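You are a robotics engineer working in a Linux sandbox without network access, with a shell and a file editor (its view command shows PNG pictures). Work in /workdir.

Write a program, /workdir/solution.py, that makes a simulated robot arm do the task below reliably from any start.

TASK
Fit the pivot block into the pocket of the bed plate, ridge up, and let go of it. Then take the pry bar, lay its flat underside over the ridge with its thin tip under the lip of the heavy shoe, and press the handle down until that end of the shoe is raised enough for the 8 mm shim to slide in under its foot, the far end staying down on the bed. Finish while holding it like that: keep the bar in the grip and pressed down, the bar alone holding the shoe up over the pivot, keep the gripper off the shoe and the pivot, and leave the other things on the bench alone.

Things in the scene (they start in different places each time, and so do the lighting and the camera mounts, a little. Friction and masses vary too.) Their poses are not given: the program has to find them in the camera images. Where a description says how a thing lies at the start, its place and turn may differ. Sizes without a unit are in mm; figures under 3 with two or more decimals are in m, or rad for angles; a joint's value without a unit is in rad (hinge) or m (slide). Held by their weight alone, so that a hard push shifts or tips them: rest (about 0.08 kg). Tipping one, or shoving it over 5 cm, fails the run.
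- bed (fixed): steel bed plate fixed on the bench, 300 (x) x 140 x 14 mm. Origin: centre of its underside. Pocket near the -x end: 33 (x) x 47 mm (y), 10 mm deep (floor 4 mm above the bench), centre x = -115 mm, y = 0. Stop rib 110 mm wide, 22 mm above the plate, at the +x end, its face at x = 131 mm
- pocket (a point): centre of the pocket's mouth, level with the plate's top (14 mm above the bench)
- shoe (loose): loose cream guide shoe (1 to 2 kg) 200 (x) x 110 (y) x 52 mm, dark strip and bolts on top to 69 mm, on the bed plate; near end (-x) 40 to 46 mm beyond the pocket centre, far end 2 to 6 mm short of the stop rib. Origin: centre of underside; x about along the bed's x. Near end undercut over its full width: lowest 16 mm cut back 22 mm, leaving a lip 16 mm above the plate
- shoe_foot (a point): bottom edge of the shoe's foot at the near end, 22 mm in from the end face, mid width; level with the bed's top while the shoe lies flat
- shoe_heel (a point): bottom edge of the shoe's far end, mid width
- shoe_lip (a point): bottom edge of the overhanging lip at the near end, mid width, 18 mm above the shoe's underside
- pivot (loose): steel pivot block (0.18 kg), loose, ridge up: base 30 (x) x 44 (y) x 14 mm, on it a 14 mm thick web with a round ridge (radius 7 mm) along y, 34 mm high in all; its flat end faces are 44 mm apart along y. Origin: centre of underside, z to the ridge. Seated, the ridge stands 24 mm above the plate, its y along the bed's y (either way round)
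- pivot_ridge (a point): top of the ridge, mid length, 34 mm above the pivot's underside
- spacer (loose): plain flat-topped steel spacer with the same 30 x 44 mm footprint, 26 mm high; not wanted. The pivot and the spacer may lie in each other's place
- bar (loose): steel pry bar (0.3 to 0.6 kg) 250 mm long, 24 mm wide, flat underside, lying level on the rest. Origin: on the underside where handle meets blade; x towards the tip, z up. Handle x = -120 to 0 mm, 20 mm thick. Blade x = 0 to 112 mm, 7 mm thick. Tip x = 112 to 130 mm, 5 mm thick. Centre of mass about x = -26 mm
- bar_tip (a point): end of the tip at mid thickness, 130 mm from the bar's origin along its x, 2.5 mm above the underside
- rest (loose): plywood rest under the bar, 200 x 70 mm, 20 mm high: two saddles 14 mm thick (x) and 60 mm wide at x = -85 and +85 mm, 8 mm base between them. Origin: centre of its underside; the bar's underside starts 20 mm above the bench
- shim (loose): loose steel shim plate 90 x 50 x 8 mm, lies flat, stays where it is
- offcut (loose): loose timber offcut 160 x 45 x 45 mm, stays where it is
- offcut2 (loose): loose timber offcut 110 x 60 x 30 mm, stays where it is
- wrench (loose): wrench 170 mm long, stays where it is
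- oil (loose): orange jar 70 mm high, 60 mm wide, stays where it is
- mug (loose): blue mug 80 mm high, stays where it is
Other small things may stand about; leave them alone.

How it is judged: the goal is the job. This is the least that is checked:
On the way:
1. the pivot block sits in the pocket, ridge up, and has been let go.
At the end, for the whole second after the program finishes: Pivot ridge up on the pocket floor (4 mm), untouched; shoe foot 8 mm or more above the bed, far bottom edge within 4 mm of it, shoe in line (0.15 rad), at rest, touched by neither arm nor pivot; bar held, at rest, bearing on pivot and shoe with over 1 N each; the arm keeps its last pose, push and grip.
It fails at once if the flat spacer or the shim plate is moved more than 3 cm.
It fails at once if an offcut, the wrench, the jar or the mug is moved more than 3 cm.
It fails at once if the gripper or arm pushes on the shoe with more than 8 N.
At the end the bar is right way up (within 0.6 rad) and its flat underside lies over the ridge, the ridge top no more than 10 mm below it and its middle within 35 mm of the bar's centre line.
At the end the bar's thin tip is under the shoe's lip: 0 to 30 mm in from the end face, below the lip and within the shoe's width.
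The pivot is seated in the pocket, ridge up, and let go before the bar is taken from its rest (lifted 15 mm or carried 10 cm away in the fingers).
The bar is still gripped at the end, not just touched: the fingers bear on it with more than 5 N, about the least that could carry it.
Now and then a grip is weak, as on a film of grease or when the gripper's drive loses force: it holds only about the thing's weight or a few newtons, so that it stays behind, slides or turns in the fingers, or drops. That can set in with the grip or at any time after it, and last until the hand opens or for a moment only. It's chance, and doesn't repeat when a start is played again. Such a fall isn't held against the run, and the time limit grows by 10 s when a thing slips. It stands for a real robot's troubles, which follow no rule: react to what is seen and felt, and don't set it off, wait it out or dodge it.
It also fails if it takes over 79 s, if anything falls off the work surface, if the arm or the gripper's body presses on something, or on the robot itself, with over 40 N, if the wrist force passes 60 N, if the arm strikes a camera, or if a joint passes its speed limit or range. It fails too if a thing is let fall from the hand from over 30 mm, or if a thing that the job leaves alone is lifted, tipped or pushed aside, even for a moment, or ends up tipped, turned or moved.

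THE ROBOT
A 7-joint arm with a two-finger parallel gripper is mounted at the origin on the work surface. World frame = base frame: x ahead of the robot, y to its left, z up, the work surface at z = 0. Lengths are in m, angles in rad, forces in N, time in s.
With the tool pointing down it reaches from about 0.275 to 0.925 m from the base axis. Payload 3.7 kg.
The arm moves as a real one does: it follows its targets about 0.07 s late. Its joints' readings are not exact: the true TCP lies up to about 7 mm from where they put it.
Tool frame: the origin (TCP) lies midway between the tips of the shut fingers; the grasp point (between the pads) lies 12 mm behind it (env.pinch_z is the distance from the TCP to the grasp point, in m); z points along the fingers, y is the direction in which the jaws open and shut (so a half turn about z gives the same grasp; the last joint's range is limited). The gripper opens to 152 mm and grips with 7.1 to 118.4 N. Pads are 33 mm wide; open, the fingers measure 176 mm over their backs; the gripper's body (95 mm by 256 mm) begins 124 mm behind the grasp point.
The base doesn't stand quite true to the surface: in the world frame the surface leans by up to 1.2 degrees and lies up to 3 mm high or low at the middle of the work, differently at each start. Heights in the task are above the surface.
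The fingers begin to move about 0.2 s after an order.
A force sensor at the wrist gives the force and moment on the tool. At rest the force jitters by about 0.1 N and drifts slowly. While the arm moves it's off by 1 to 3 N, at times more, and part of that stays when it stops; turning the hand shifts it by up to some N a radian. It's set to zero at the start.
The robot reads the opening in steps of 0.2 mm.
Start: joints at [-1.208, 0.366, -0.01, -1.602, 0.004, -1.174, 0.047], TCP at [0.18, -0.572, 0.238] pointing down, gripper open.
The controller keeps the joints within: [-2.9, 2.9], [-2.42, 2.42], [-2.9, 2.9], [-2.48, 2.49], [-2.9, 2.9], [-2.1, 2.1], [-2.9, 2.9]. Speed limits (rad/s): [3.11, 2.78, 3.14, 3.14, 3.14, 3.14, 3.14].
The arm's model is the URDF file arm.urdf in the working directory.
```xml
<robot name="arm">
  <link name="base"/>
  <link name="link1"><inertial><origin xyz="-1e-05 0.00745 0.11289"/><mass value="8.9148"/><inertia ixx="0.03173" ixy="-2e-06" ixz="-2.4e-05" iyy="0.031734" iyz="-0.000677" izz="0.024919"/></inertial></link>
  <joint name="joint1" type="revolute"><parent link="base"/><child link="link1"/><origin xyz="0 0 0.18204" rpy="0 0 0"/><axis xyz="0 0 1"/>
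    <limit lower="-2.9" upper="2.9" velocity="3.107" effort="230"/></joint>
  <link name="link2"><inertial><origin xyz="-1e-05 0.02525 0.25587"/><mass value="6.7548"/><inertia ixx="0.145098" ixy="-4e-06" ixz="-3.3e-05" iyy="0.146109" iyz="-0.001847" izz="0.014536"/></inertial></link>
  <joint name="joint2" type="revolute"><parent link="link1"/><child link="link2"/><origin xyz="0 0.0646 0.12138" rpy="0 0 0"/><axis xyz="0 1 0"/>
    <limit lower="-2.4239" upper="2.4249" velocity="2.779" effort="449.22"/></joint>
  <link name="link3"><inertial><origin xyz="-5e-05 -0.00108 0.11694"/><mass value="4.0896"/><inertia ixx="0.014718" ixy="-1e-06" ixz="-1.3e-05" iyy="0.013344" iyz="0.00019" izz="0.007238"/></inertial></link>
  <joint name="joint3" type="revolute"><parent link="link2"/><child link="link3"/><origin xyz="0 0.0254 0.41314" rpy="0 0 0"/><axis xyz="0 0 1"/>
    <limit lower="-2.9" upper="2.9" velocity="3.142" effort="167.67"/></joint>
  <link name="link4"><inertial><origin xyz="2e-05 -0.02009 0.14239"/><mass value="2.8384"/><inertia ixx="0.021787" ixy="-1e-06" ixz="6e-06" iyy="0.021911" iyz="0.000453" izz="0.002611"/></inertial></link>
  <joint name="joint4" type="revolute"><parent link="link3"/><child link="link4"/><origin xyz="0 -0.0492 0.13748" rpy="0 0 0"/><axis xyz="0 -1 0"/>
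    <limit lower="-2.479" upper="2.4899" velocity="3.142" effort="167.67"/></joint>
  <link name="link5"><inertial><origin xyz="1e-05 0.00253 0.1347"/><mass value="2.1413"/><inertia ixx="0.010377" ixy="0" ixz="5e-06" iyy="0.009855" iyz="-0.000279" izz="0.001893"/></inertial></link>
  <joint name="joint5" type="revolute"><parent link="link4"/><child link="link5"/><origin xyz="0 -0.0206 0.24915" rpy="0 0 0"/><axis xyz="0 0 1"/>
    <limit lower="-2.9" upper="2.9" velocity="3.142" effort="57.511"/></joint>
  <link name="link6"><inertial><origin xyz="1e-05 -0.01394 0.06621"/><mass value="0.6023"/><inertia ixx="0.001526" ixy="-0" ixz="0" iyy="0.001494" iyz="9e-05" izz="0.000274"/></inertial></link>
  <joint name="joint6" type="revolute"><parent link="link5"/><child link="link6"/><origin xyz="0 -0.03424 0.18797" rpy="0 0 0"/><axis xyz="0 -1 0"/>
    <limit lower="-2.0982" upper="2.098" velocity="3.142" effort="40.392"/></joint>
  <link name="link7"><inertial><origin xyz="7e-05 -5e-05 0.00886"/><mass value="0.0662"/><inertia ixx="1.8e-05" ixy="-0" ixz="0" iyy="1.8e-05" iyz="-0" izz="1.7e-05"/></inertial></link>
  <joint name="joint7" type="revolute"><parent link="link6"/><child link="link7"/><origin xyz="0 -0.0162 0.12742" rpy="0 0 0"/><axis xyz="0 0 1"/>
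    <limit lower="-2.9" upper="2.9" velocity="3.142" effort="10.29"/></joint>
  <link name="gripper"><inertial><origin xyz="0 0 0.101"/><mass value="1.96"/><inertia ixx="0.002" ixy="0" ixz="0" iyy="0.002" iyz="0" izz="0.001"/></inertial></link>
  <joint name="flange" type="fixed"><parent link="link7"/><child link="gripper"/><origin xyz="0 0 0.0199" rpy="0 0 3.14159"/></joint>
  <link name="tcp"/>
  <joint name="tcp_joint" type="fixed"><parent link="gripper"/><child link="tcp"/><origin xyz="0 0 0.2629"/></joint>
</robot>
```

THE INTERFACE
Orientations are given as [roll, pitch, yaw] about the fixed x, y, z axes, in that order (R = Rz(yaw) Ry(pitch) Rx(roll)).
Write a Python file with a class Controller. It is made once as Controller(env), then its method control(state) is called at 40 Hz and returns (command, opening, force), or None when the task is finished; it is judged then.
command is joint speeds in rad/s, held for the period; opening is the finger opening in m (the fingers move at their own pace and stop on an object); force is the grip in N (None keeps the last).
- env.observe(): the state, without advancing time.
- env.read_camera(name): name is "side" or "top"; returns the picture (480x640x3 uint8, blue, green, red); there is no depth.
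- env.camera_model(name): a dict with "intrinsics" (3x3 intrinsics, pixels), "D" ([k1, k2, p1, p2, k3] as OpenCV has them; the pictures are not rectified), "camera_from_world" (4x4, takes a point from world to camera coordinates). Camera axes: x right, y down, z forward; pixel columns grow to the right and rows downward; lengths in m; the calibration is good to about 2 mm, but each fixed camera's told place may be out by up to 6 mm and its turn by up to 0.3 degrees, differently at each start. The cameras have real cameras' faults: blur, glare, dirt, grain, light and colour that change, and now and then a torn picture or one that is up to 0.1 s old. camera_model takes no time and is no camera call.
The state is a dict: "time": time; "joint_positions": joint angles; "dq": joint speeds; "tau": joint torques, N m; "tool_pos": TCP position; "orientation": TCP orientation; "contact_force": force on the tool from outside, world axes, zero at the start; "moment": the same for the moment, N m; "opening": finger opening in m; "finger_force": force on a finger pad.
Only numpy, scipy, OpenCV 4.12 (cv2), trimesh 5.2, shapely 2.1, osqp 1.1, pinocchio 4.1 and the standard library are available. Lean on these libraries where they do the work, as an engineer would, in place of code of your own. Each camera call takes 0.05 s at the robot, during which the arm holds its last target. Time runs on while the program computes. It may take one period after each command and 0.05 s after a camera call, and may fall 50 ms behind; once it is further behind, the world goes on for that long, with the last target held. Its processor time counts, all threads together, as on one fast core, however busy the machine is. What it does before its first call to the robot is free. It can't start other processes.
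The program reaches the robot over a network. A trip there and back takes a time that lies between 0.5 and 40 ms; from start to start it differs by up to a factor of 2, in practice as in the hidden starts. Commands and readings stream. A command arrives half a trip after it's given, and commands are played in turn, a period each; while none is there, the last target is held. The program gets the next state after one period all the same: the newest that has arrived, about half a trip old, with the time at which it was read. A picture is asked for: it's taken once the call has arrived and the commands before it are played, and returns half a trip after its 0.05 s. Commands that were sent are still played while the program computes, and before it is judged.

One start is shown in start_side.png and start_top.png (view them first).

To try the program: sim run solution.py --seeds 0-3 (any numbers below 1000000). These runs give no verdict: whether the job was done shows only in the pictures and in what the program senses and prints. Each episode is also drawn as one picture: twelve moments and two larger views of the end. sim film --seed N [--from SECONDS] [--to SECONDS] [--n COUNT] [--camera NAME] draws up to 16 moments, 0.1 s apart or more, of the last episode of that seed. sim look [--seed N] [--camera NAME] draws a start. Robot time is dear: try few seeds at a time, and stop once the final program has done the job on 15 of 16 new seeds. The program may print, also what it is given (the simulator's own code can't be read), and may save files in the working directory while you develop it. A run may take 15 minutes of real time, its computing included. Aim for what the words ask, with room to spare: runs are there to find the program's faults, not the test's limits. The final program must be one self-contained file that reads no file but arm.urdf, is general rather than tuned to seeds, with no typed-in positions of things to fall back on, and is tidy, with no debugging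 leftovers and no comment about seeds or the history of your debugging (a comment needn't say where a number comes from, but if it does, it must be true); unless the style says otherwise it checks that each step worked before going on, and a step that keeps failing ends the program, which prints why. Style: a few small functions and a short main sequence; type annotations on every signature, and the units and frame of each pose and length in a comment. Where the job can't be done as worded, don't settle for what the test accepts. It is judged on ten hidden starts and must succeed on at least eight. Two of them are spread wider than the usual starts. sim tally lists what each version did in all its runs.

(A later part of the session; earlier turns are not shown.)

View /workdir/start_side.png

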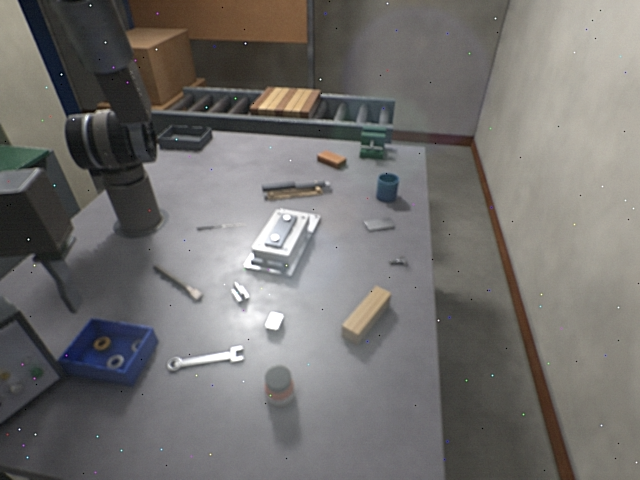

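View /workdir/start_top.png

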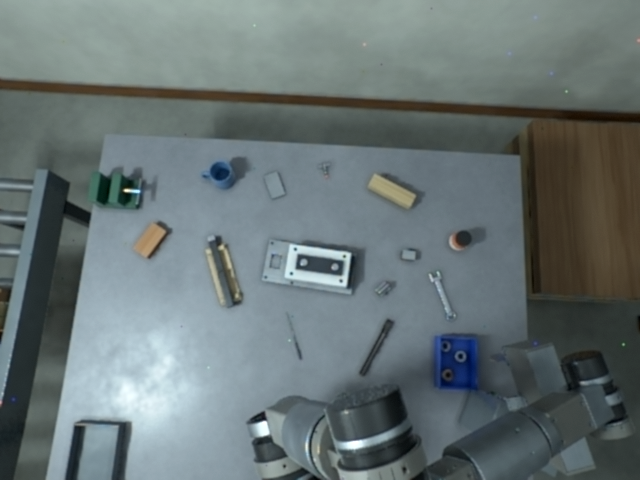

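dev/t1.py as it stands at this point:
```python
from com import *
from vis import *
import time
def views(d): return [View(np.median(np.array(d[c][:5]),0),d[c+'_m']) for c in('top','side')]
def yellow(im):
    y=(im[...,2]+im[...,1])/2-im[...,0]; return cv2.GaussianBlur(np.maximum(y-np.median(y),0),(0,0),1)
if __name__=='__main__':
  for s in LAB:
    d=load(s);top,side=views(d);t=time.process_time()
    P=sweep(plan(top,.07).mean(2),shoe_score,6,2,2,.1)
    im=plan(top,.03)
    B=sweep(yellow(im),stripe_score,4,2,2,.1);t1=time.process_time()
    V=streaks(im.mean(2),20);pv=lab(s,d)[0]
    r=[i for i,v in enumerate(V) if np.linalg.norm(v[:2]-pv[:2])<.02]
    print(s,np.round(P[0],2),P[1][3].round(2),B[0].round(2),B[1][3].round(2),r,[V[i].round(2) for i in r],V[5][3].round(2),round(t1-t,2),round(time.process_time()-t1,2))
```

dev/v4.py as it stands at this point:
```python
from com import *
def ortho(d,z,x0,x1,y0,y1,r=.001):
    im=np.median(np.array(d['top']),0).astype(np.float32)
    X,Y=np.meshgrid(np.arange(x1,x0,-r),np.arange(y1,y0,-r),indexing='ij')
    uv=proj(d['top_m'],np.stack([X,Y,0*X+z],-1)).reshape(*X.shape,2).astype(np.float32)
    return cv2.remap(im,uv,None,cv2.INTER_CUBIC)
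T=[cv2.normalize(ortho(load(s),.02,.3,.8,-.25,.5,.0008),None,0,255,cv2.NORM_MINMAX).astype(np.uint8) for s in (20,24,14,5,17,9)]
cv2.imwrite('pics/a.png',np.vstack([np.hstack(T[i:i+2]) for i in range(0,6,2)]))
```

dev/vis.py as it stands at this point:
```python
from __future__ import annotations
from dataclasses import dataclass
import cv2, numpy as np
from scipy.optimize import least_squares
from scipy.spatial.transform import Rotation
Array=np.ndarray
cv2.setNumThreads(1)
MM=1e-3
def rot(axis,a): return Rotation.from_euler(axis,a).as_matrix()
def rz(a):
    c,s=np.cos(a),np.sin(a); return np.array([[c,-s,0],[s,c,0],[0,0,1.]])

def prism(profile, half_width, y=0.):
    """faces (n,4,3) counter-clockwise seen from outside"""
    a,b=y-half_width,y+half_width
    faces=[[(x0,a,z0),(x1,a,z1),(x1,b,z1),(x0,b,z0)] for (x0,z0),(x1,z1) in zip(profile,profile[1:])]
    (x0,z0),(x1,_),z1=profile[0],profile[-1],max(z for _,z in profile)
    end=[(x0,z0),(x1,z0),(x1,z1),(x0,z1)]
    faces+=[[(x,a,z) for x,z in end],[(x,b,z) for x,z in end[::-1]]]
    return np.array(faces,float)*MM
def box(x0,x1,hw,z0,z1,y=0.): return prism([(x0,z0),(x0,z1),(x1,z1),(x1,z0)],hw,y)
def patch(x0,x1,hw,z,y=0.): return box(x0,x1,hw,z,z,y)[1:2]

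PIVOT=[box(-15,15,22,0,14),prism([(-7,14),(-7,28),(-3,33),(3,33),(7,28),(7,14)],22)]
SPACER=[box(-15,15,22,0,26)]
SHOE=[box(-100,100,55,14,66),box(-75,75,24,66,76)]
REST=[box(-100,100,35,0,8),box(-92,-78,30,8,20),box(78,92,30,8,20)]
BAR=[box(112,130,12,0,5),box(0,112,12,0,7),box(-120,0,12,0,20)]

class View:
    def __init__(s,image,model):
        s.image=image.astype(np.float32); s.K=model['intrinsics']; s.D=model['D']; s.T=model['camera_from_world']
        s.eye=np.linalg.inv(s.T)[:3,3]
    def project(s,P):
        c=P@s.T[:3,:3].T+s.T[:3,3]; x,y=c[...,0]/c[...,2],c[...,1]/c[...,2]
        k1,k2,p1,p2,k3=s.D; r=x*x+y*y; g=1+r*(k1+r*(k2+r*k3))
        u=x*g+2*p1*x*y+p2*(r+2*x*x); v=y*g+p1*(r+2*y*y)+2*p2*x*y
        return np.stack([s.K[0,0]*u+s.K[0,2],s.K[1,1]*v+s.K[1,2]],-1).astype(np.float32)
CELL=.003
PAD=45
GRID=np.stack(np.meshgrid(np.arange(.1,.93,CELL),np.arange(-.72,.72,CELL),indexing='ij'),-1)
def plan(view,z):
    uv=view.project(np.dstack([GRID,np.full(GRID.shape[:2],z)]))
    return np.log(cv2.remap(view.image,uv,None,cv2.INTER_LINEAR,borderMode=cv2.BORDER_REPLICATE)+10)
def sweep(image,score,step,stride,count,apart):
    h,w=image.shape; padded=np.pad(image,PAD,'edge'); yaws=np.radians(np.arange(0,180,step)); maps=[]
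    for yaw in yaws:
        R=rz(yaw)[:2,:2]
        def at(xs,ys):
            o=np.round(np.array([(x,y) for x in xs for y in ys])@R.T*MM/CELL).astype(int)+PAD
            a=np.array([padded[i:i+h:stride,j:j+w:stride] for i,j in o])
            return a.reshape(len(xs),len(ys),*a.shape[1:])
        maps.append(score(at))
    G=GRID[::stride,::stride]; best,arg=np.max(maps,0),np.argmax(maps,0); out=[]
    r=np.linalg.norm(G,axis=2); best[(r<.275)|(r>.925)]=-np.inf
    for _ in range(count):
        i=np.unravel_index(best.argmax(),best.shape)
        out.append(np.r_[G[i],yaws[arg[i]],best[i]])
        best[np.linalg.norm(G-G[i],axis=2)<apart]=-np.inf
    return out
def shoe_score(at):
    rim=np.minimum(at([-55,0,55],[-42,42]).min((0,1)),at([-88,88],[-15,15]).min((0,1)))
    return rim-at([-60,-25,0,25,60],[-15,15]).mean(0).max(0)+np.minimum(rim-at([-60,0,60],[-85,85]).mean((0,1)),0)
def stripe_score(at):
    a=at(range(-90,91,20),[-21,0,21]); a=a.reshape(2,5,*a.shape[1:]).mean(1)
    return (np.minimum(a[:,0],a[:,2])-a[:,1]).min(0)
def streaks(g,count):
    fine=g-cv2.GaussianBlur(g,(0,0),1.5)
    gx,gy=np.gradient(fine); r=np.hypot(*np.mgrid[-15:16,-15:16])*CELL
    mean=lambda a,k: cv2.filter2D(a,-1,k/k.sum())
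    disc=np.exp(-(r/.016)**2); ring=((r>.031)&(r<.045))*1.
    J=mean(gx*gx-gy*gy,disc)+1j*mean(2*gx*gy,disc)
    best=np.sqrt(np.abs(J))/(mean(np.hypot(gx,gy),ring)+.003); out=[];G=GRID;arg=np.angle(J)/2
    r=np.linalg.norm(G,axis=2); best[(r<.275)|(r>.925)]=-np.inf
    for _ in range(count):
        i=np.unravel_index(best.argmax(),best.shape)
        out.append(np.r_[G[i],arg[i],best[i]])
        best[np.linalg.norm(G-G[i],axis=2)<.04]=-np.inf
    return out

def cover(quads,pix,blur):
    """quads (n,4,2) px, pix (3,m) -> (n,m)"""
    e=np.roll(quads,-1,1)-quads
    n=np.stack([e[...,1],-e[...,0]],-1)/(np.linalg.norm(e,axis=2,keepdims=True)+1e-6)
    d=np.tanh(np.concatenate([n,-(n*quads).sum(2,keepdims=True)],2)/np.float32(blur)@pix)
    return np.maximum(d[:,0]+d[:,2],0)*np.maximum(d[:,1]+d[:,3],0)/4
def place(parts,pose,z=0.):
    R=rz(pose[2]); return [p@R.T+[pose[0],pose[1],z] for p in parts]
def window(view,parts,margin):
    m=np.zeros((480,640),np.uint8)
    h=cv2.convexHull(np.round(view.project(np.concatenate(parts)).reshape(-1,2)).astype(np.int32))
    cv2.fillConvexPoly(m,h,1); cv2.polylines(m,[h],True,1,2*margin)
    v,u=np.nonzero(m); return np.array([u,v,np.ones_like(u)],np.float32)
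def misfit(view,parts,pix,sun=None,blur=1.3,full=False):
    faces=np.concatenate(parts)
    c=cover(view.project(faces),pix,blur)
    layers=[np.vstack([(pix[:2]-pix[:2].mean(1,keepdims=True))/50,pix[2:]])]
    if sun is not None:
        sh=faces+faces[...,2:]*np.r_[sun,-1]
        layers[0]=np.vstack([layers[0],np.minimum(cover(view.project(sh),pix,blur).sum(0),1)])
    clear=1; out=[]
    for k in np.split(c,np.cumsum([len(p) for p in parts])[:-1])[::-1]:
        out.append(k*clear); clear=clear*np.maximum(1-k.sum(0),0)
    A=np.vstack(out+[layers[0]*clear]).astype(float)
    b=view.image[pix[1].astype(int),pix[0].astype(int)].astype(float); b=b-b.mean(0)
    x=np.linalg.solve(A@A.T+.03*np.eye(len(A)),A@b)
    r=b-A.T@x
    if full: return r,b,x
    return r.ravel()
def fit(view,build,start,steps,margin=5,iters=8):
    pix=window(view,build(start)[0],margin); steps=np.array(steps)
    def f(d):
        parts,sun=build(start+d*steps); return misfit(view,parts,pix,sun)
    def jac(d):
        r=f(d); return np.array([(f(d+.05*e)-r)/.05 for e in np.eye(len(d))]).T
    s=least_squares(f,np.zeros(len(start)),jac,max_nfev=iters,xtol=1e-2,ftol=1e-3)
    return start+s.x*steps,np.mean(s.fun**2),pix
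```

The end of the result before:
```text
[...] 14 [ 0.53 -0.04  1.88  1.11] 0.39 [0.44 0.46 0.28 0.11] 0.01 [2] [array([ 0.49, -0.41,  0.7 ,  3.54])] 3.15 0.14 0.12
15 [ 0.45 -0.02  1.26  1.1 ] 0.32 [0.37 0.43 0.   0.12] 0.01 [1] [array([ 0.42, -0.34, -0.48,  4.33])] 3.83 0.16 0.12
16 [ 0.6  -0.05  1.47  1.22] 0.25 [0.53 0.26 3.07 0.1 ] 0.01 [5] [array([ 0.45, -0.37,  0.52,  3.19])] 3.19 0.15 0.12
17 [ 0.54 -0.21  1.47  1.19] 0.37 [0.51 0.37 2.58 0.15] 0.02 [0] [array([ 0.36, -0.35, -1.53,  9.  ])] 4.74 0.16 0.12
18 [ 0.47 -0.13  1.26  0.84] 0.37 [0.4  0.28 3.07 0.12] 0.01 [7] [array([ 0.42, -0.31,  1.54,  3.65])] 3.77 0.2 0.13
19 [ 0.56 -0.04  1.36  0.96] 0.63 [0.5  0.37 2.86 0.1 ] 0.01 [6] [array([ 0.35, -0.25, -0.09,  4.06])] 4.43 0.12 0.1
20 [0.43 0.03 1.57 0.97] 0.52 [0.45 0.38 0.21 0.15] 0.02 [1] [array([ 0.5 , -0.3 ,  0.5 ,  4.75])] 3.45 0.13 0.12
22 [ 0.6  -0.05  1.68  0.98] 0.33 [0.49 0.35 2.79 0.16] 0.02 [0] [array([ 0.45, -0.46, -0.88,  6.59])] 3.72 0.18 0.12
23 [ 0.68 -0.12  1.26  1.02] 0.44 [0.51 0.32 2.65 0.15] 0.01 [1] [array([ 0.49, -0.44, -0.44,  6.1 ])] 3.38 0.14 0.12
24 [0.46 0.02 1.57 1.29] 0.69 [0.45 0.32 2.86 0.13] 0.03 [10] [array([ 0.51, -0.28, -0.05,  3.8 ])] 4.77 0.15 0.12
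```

```bash
cd /workdir; cat >> dev/vis.py <<'E'

def dots(xs,ys,r,z): return np.concatenate([patch(x-r,x+r,r,z,y) for x in xs for y in ys])
BED=[box(-150,150,70,0,14),patch(-133.5,-96.5,25.5,14),patch(-128.5,-101.5,20.5,12),dots([-138],[-58,58],4,14),box(131,143,55,14,36)]
SHOE=[box(-100,100,55,14,66),dots([-80,80],[-40,40],4,66),box(-75,75,24,66,76),dots([-51,51],[0],10,82)]
def bed_scene(p):
    return place(BED,p)+place(place(SHOE,p[3:6]),p),(p[6:8] if len(p)>6 else None)
def find_bed(top):
    x,y,yaw,_=sweep(plan(top,.07).mean(2),shoe_score,6,2,1,.1)[0]
    s=np.array([x,y,yaw]); s,_,_=fit(top,lambda p:(place(SHOE,p),None),s,[.003,.003,.03],3)
    starts=[np.r_[s[:2]-.028*rz(a)[:2,0],a,.028,0,0] for a in (s[2],s[2]+np.pi)]
    pix=window(top,sum([bed_scene(p)[0] for p in starts],[]),12)
    c=[np.mean(misfit(top,bed_scene(p)[0],pix)**2) for p in starts]; p=starts[np.argmin(c)]
    suns=[(r*np.cos(a),r*np.sin(a)) for r in(.5,1.) for a in np.radians(np.arange(0,360,30))]
    sun=min(suns,key=lambda u:np.mean(misfit(top,bed_scene(p)[0],pix[:,::3],u)**2))
    p,e,pix=fit(top,bed_scene,np.r_[p,sun],[.003,.003,.02,.003,.003,.02,.1,.1],10)
    return p,e,pix,c
E
cat > dev/t2.py <<'E'
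from t1 import *
def show(view,parts,pix,sun,n,k):
    r,b,x=misfit(view,parts,pix,sun,full=True); u,v=pix[:2].astype(int); A=view.image.copy(); A[v,u]-=r
    c=tuple(np.round(pix[:2].mean(1)).astype(float)+.5)
    o=np.hstack([cv2.getRectSubPix(I,n,c) for I in (view.image,A)])
    return cv2.resize(cv2.normalize(o,None,0,255,cv2.NORM_MINMAX),None,fx=k,fy=k,interpolation=cv2.INTER_CUBIC).clip(0,255).astype(np.uint8)
if __name__=='__main__':
  T=[];res={}
  for s in LAB:
    d=load(s);top,side=views(d);t=time.process_time()
    p,e,pix,c=find_bed(top);res[s]=p
    print(s,p[:3].round(3),(p[3:5]*1e3).round(1),np.degrees(p[5]).round(2),p[6:].round(2),round(e),np.round(c),round(time.process_time()-t,2))
    T.append(show(top,bed_scene(p)[0],pix,p[6:],(120,80),2.6))
  pickle.dump(res,open('dev/beds.pkl','wb'))
  cv2.imwrite('pics/a.png',np.vstack([np.hstack(T[i:i+3]) for i in range(0,24,3)]))
E
export OPENBLAS_NUM_THREADS=1; python3 dev/t2.py
```

View /workdir/pics/a.png

```text
0 [ 0.644 -0.048  1.303] [22.5  8.5] -1.64 [ 0.35 -1.17] 191 [219. 276.] 0.76
1 [ 0.527 -0.121  5.017] [28.1 -7.5] -1.94 [-1.45 -0.49] 268 [541. 488.] 0.58
2 [ 0.643 -0.099  1.306] [32.6  4.9] 0.08 [-0.16  1.08] 171 [178. 226.] 0.66
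3 [ 0.485 -0.111  1.596] [37.2 -2.5] 0.7 [-0.49  0.99] 294 [326. 378.] 0.58
4 [0.503 0.003 1.311] [32.8  4.1] -0.41 [-0.53 -0.71] 167 [192. 310.] 0.66
5 [ 0.473 -0.071  1.407] [27.2 -5. ] 0.63 [-0.8  -0.54] 537 [580. 628.] 0.56
6 [0.622 0.059 4.638] [36.2  4.9] 0.11 [ 0.75 -0.91] 208 [426. 406.] 0.75
7 [ 0.473 -0.096  1.424] [32.9  4.1] -0.5 [0.59 0.97] 270 [276. 344.] 0.59
8 [ 0.504 -0.092  1.737] [36.5 -0. ] 0.07 [0.03 0.52] 173 [202. 211.] 0.79
9 [0.513 0.01  4.927] [35.  -4.8] -1.81 [-0.54 -0.98] 433 [798. 785.] 0.68
10 [ 0.547 -0.093  1.379] [30.8  4.2] -0.83 [0.58 0.93] 258 [273. 333.] 0.64
11 [ 0.489 -0.01   1.252] [34.3 -1. ] 0.92 [-0.5   0.11] 412 [409. 575.] 1.09
12 [ 0.435 -0.072  4.535] [30.4 -5.4] -1.41 [-0.9  -0.68] 298 [559. 496.] 1.13
13 [ 0.564 -0.167  1.426] [ 33.6 -11.3] -0.82 [-0.62  0.3 ] 163 [203. 250.] 0.69
14 [ 0.524 -0.009  4.974] [33.4 -5.9] -1.65 [-0.51 -0.87] 303 [521. 489.] 0.74
15 [0.467 0.014 4.455] [37.1 -5.4] -0.87 [-0.68 -0.57] 351 [655. 513.] 0.69
16 [ 0.59  -0.079  1.478] [26.7 -2.4] 0.63 [-0.78 -0.61] 399 [391. 416.] 0.75
17 [ 0.542 -0.182  4.634] [28.6 -0.4] -0.05 [ 0.37 -0.93] 108 [288. 224.] 0.65
18 [ 0.446 -0.153  1.312] [ 34.5 -12.2] 0.62 [-0.69 -0.44] 476 [624. 692.] 0.81
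19 [ 0.552 -0.063  1.303] [27.8  4.1] 0.34 [-0.4   0.09] 203 [194. 257.] 0.69
20 [0.423 0.002 1.598] [33.  -8.6] 0.18 [0.16 0.47] 333 [404. 476.] 0.64
22 [ 0.59  -0.013  4.803] [31.4  4.9] 0.6 [ 0.77 -0.81] 186 [420. 401.] 0.62
23 [ 0.685 -0.085  4.482] [32.4  2.2] -0.82 [ 0.27 -0.97] 114 [210. 202.] 0.48
24 [0.46  0.061 4.72 ] [40.5  0.1] -0.73 [ 0.05 -1.38] 187 [365. 319.] 0.62
```

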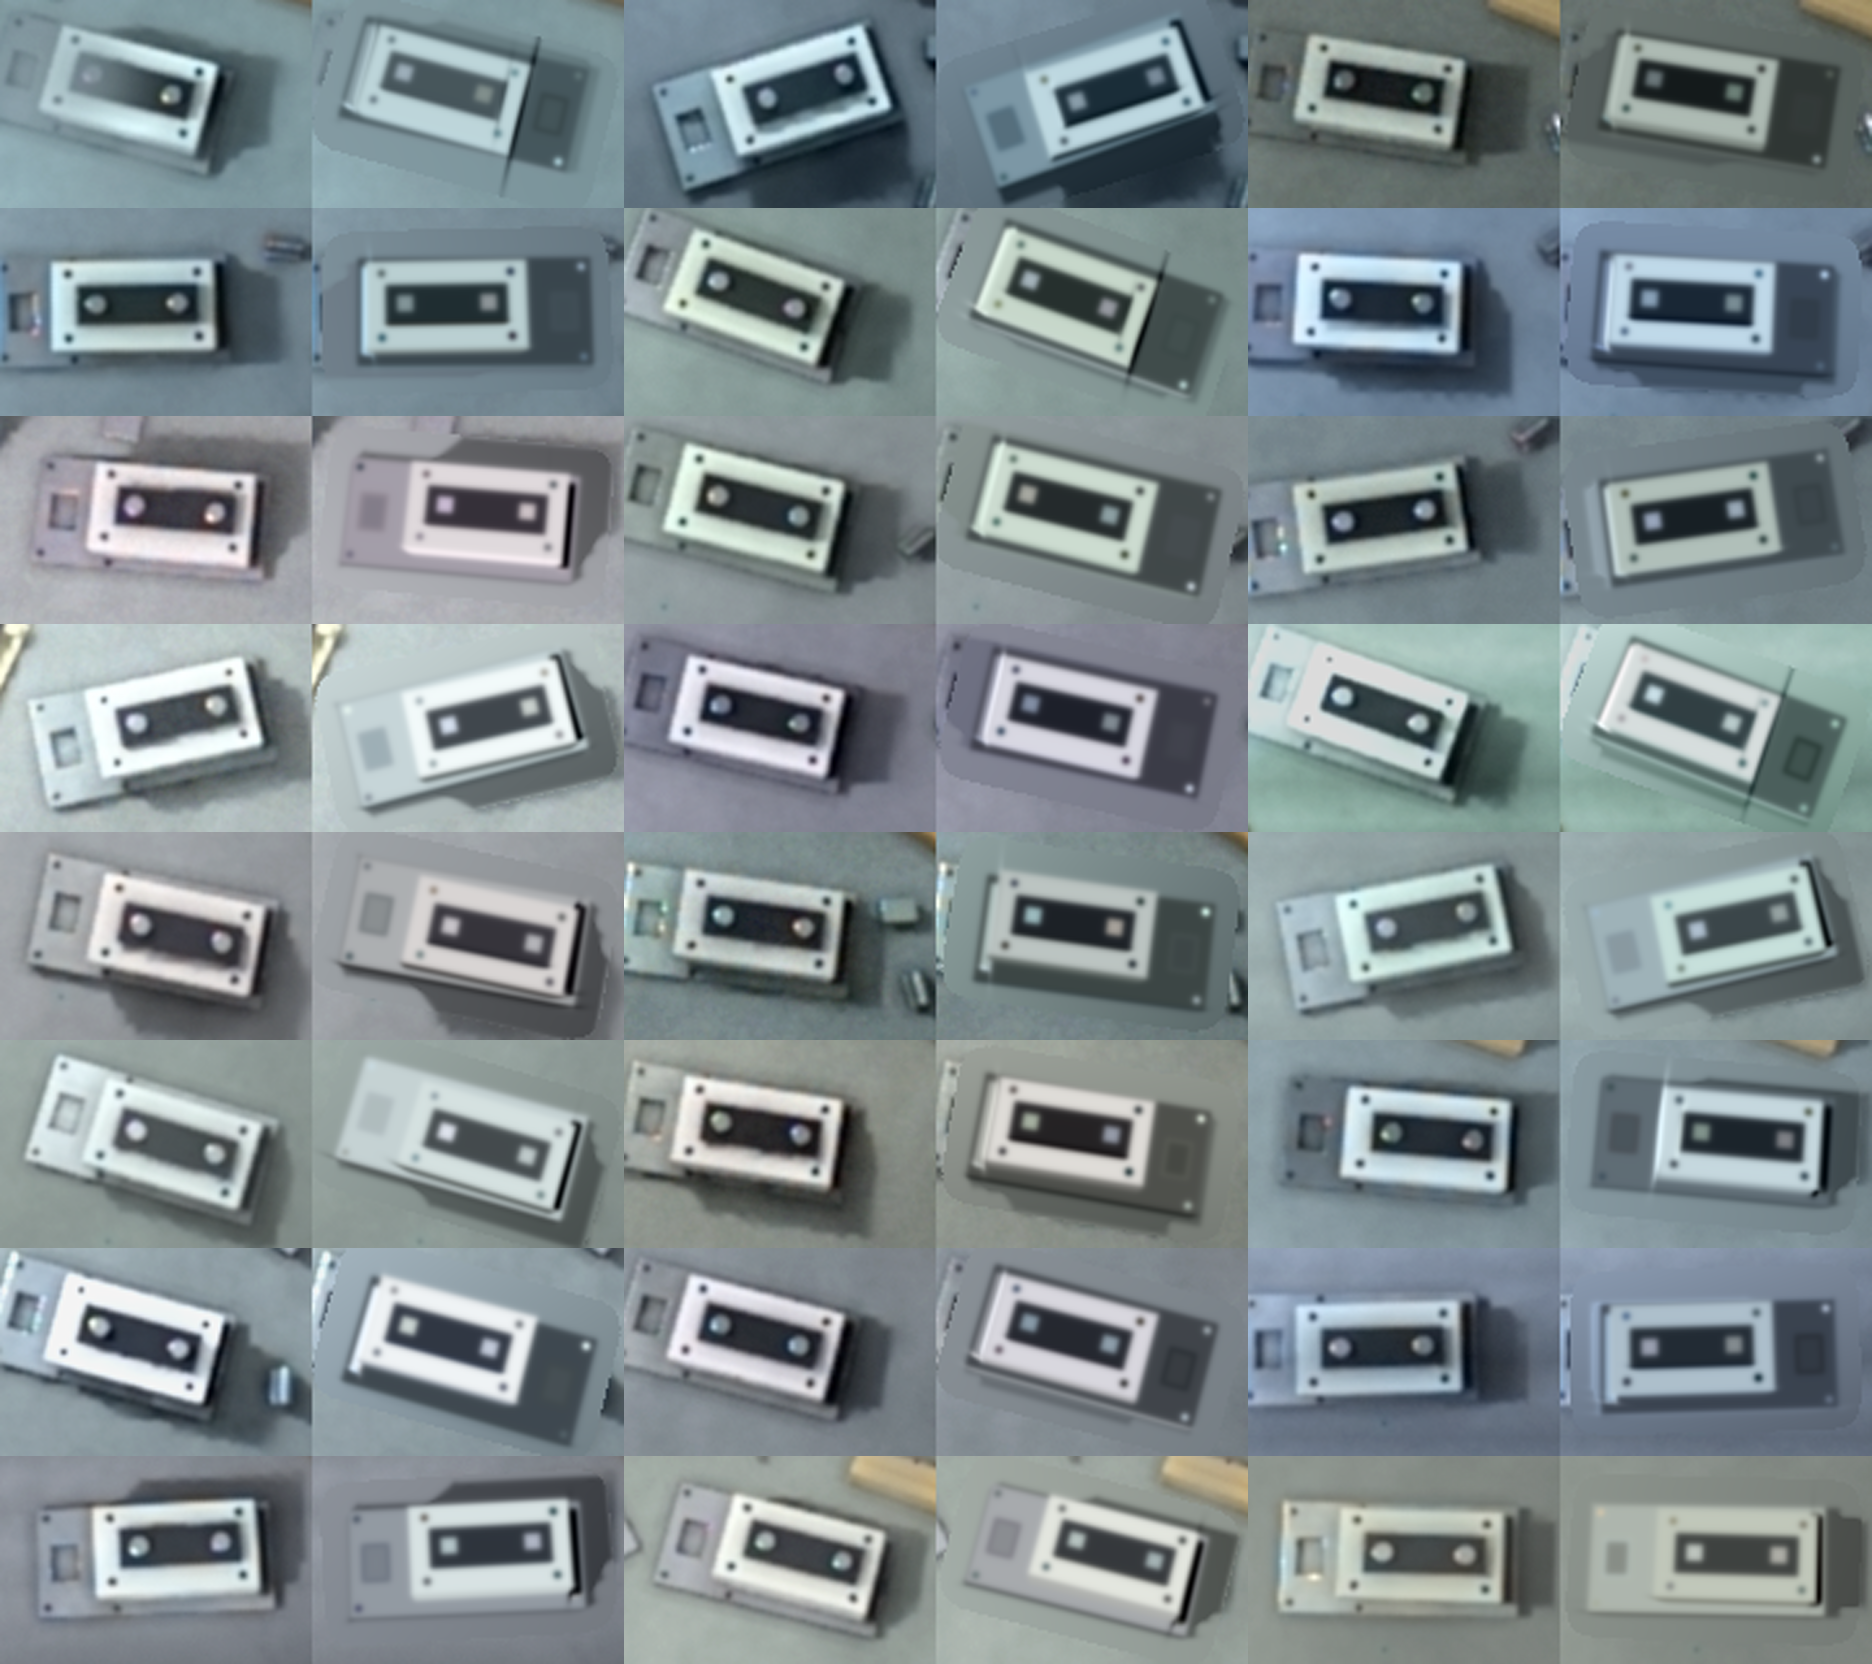

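```bash
cd /workdir; python3 - <<'E'
s=open('dev/vis.py').read()
a=s.index('def cover');b=s.index('def place')
s=s[:a]+'''def cover(quads,pix,blur):
    """quads (n,4,2) px, pix (3,m) -> (n,m)"""
    e=np.roll(quads,-1,1)-quads
    n=np.stack([e[...,1],-e[...,0]],-1)/(np.linalg.norm(e,axis=2,keepdims=True)+1e-6)
    d=np.tanh(np.concatenate([n,-(n*quads).sum(2,keepdims=True)],2)/np.float32(blur)@pix)
    square=(e[:,0,1]*e[:,1,0]-e[:,0,0]*e[:,1,1])/(np.linalg.norm(e[:,:2],axis=2).prod(1)+1e-6)
    return np.maximum(d[:,0]+d[:,2],0)*np.maximum(d[:,1]+d[:,3],0)*(np.clip(5*square-1,0,1)/4)[:,None]
'''+s[b:]
a=s.index('BED=[')
s=s[:a]+'''SHOE=[box(-100,100,55,14,66),dots([-80,80],[-40,40],4,66),box(-75,75,24,66,76),dots([-51,51],[0],10,82)]
def find_shoe(top):
    s=sweep(plan(top,.07).mean(2),shoe_score,6,2,1,.1)[0][:3]
    return fit(top,lambda p:(place(SHOE,p),None),s,[.003,.003,.03],2)[0]
def sample(view,im,P):
    return cv2.remap(im,view.project(P),None,cv2.INTER_CUBIC)
'''
open('dev/vis.py','w').write(s)
E
cat > dev/t3.py <<'E'
from t1 import *
X,Y=np.meshgrid(np.arange(-200,140,.5),np.arange(-90,90,.5))
acc={}
for s in LAB:
    d=load(s);top,side=views(d);p=find_shoe(top);p[2]=p[2]%np.pi+np.pi
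    g=np.log(top.image.mean(2)+10)
    for z in(14,66,76):
        P=np.dstack([X,Y,0*X+z])*MM@rz(p[2]).T+[p[0],p[1],0]
        o=sample(top,g,P);acc.setdefault(z,[]).append(o-o.mean())
# align plate views on the pocket end
A=acc[14];hp=lambda a:a-cv2.GaussianBlur(a,(0,0),12)
ref=hp(A[20]);m=np.zeros(X.shape,np.uint8);m[20:-20,20:170]=1
for it in range(2):
  B=[]
  for a in A:
    W=np.eye(2,3,dtype=np.float32)
    try: _,W=cv2.findTransformECC(ref[20:-20,20:170].copy(),hp(a),np.array([[1,0,20],[0,1,20]],np.float32),cv2.MOTION_EUCLIDEAN)
    except: continue
    W[:,2]-=W[:,:2]@[20,20]
    if it:print(((W@[114,180,1]-[114,180])/2).round(1),np.degrees(W[1,0]).round(2))
    B.append(cv2.warpAffine(a,W,X.shape[::-1],flags=cv2.WARP_INVERSE_MAP|cv2.INTER_LINEAR,borderMode=cv2.BORDER_REPLICATE))
  ref=hp(np.mean(B,0))
o=[np.clip(128+np.mean(B,0)*250,0,255),np.clip(128+ref*700,0,255)]+[np.clip(128+np.mean(acc[z],0)*120,0,255) for z in(66,76)]
o=cv2.resize(np.vstack([np.hstack(o[:2]),np.hstack(o[2:])]).astype(np.uint8),None,fx=1.5,fy=1.5)
cv2.imwrite('pics/a.png',o)
E
export OPENBLAS_NUM_THREADS=1; python3 dev/t3.py
```

View /workdir/pics/a.png

```text
[ 1.  -5.8] 0.46
[ 0.1 -4.9] 1.06
[-0.7 -7.1] 1.35
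[-0.6 -6.9] 1.54
[-1.4 -6. ] 0.14
[-2.  -7.7] -0.13
[-1.5 -1.7] 0.27
[ 0.4 -9.6] 1.7
[ 0.3 -4. ] 1.2
[-1.2  6.1] 1.65
[-1.3 -4.4] 0.08
[-2.4 -3.5] 0.72
[-0.9  0.1] -0.38
[ 0.7 -3.6] 0.45
[-3.3 -4.6] 0.88
[-0.8 -6.1] 0.77
[-0.  0.] -0.0
[-0.2 -8.6] -0.03
[-1.  -8.4] 0.99
[-3.2 -6.4] 1.39
```

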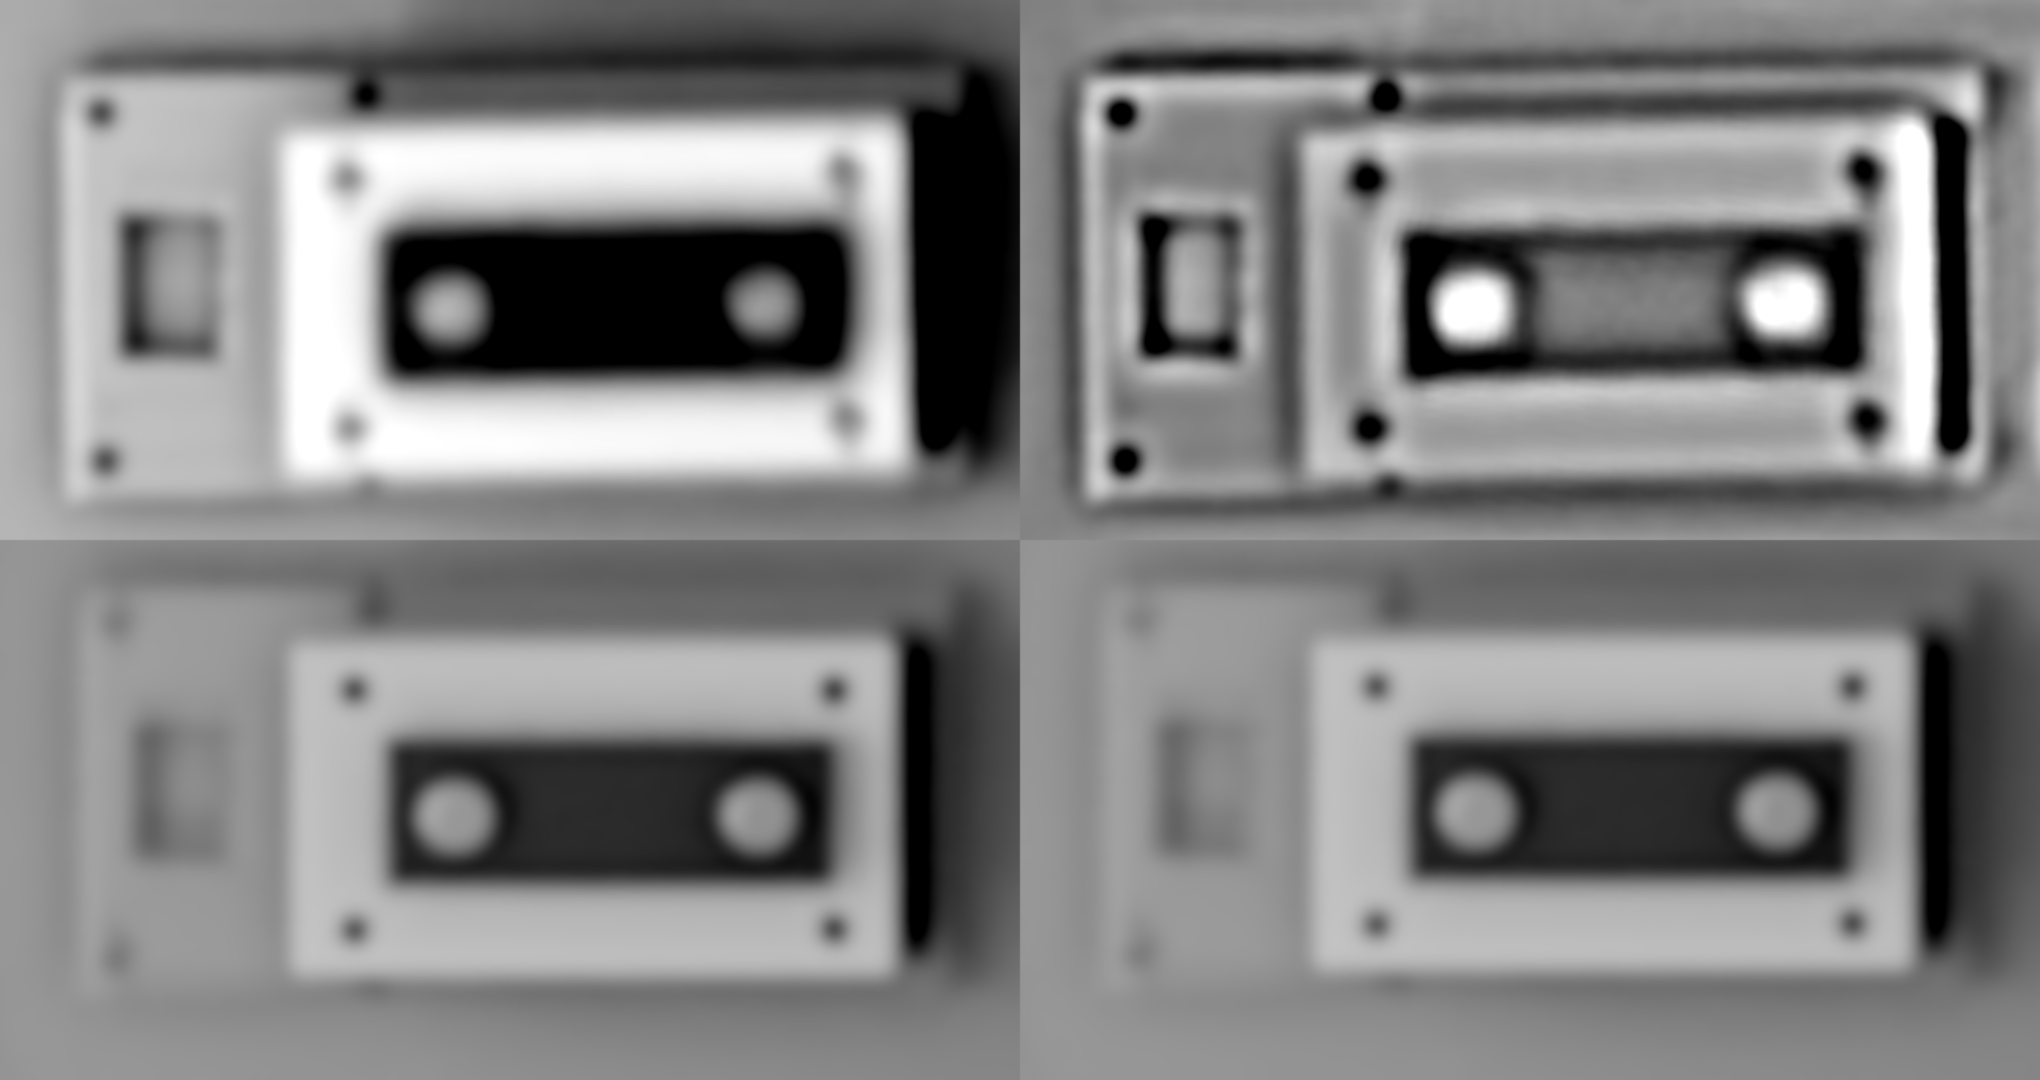

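```bash
cd /workdir; python3 - <<'E'
s=open('dev/vis.py').read()
s+='''
def find_bed(top):
    shoe=find_shoe(top)
    g=np.log(top.image.mean(2)+10); dark=cv2.GaussianBlur(g,(0,0),2.)-cv2.GaussianBlur(g,(0,0),.7)
    marks=np.array([(-23,-58),(-23,58)]+[(x,y) for x in(-15,15) for y in(-15,0,15)]+[(x,y) for x in(-8,8) for y in(-22,22)])*MM@[1,1j]
    def score(P):
        w=P[:,:1]+1j*P[:,1:2]+marks*np.exp(1j*P[:,2:])
        v=sample(top,dark,np.dstack([w.real,w.imag,np.full(w.shape,.014)]))
        return v[:,:2].min(1)+v[:,:2].mean(1)+v[:,2:].mean(1)*.5
    def around(p,span):
        d=np.stack(np.meshgrid(*[np.linspace(-s,s,n) for s,n in zip(span,(11,21,11))]),-1).reshape(-1,3)
        P=p+d@rz(p[2]).T; s=score(P); return P[s.argmax()],s.max()
    c=[around(np.r_[shoe[:2]-.144*rz(a)[:2,0],a],(.008,.02,.06)) for a in(shoe[2],shoe[2]+np.pi)]
    p,s=around(max(c,key=lambda k:k[1])[0],(.002,.002,.015))
    return p,shoe,[k[1] for k in c]
def bar_scene(p): return place(REST,[*(p[:2]+rz(p[2])[:2,:2]@p[3:5]),p[2]+p[5]])+place(BAR,p,.02),None
def find_bar(top,side):
    im=plan(top,.03); y=(im[...,2]+im[...,1])/2-im[...,0]
    x,y,yaw,_=sweep(cv2.GaussianBlur(np.maximum(y-np.median(y),0),(0,0),1),stripe_score,4,2,1,.1)[0]
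    g=np.log(top.image.mean(2)+10);out=[]
    for a in(yaw,yaw+np.pi):
        starts=[np.r_[[x,y]+t*rz(a)[:2,0],a,0,0,0] for t in np.arange(-.04,.041,.008)]
        if not out: pix=window(top,bar_scene(starts[0])[0]+bar_scene(starts[-1])[0],3)
        p=min(starts,key=lambda p:np.mean(misfit(top,bar_scene(p)[0],pix)**2))
        p=fit(top,bar_scene,p,[.003,.003,.02,.003,.003,.02],4)[0]
        out.append((np.mean(misfit(top,bar_scene(p)[0],pix)**2),p))
    return sorted(out,key=lambda k:k[0]),pix
'''
open('dev/vis.py','w').write(s)
E
cat > dev/t4.py <<'E'
from t2 import *
T=[]
for s in LAB:
    d=load(s);top,side=views(d);t=time.process_time()
    p,sh,c=find_bed(top);t1=time.process_time()
    o,pix=find_bar(top,side);b=o[0][1]
    print(s,p.round(3),((sh[:2]-p[:2])@rz(p[2])[:2,:2]*1e3).round(1),np.degrees((sh[2]-p[2]+1)%np.pi-1).round(2),np.round(c,2),'|',b[:3].round(3),(b[3:]*1e3).round(),round(o[0][0]),round(o[1][0]),round(t1-t,2),round(time.process_time()-t1,2))
    T.append(show(top,bar_scene(b)[0],pix,None,(60,90),2.6))
cv2.imwrite('pics/a.png',np.vstack([np.hstack(T[i:i+6]) for i in range(0,24,6)]))
E
export OPENBLAS_NUM_THREADS=1; python3 dev/t4.py
```

View /workdir/pics/a.png

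```text
0 [0.681 0.119 4.421] [146.8   3. ] 0.17 [0.02 0.2 ] | [0.437 0.392 2.544] [-1. 13. 32.] 239 244 0.13 0.38
1 [ 0.491 -0.011  4.982] [142.8  -0.2] -0.17 [0.01 0.32] | [0.469 0.263 0.186] [  3.   2. -17.] 199 259 0.12 0.34
2 [0.682 0.076 4.466] [146.    0.4] -0.86 [0.08 0.51] | [0.533 0.291 5.772] [ -2. -12.   1.] 365 389 0.12 0.4
3 [0.48  0.068 4.759] [142.   -0.9] -0.34 [0.08 0.52] | [0.447 0.355 5.711] [ -5. -14.  66.] 256 281 0.13 0.4
4 [0.544 0.177 4.456] [143.2   0.3] -0.69 [0.04 0.49] | [0.521 0.31  2.98 ] [ 4. -1.  3.] 407 414 0.14 0.34
5 [0.502 0.097 4.578] [143.6  -0.4] -0.86 [0.04 0.48] | [0.468 0.251 2.945] [ -0.   5. -73.] 397 425 0.11 0.35
6 [0.632 0.17  4.639] [146.8   2.8] 0.17 [0.03 0.5 ] | [0.366 0.296 3.479] [ 5.  9. 67.] 331 456 0.13 0.36
7 [0.495 0.079 4.551] [144.    1.9] 0.52 [0.07 0.57] | [0.535 0.26  2.639] [ 3.  5. 42.] 378 405 0.12 0.37
8 [0.472 0.088 4.874] [145.6   1.4] 0.17 [0.04 0.65] | [0.483 0.351 0.521] [ 5.  9. -1.] 493 534 0.12 0.37
9 [0.489 0.119 4.874] [144.4   4.6] 0.86 [0.03 0.48] | [0.585 0.238 5.863] [  -2.    1. -167.] 658 711 0.12 0.37
10 [0.582 0.079 4.502] [144.4  -2.7] 0.34 [0.06 0.43] | [0.518 0.322 6.144] [-8.  5. 19.] 539 570 0.12 0.44
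11 [0.536 0.161 4.434] [142.    3.1] -0.69 [0.02 0.2 ] | [0.375 0.245 3.701] [-5.  4.  1.] 399 406 0.11 0.4
12 [0.457 0.039 4.524] [142.7  -4. ] -1.03 [0.06 0.53] | [0.523 0.247 6.175] [-6.  3. -2.] 545 619 0.14 0.36
13 [0.596 0.006 4.567] [142.9   4.5] -0.69 [0.08 0.48] | [0.457 0.32  6.13 ] [ -2.   6. -55.] 234 283 0.1 0.36
14 [0.496 0.099 4.931] [144.4   0.5] 0.52 [0.01 0.43] | [0.438 0.453 0.303] [-7.  2. -8.] 257 329 0.14 0.33
15 [0.496 0.121 4.434] [145.2  -1.2] 0.17 [0.02 0.5 ] | [0.377 0.427 0.06 ] [ 9.  2. -4.] 244 270 0.12 0.36
16 [0.611 0.09  4.619] [144.1  -3. ] 0.86 [0.01 0.47] | [0.515 0.262 6.193] [ 1. -6. 88.] 409 484 0.11 0.39
17 [ 0.553 -0.068  4.633] [141.6  -1.8] 0.17 [0.03 0.47] | [0.512 0.364 5.76 ] [-1. -6. -5.] 308 330 0.11 0.36
18 [0.503 0.018 4.464] [145.6  -0.6] 0.0 [0.02 0.43] | [0.405 0.276 6.256] [  -1.    1. -119.] 656 699 0.12 0.37
19 [0.591 0.104 4.453] [143.2   0.8] -0.0 [0.04 0.44] | [0.481 0.372 6.03 ] [  7.  -0. -82.] 388 442 0.12 0.38
20 [0.432 0.177 4.726] [142.1  -2.7] 0.86 [0.07 0.51] | [0.452 0.372 0.23 ] [  1.   4. -70.] 562 664 0.12 0.39
22 [0.58  0.099 4.803] [143.1   4.7] 0.69 [0.03 0.43] | [0.504 0.342 5.962] [12.  8. 13.] 401 460 0.12 0.38
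23 [0.712 0.025 4.479] [144.4   1.7] -0.52 [0.02 0.42] | [0.509 0.317 5.846] [-3. -9. 32.] 319 369 0.12 0.4
24 [0.461 0.169 4.72 ] [145.6  -0.3] -0.69 [0.07 0.6 ] | [0.44  0.321 6.058] [ 1. -0. -1.] 328 382 0.12 0.37
```

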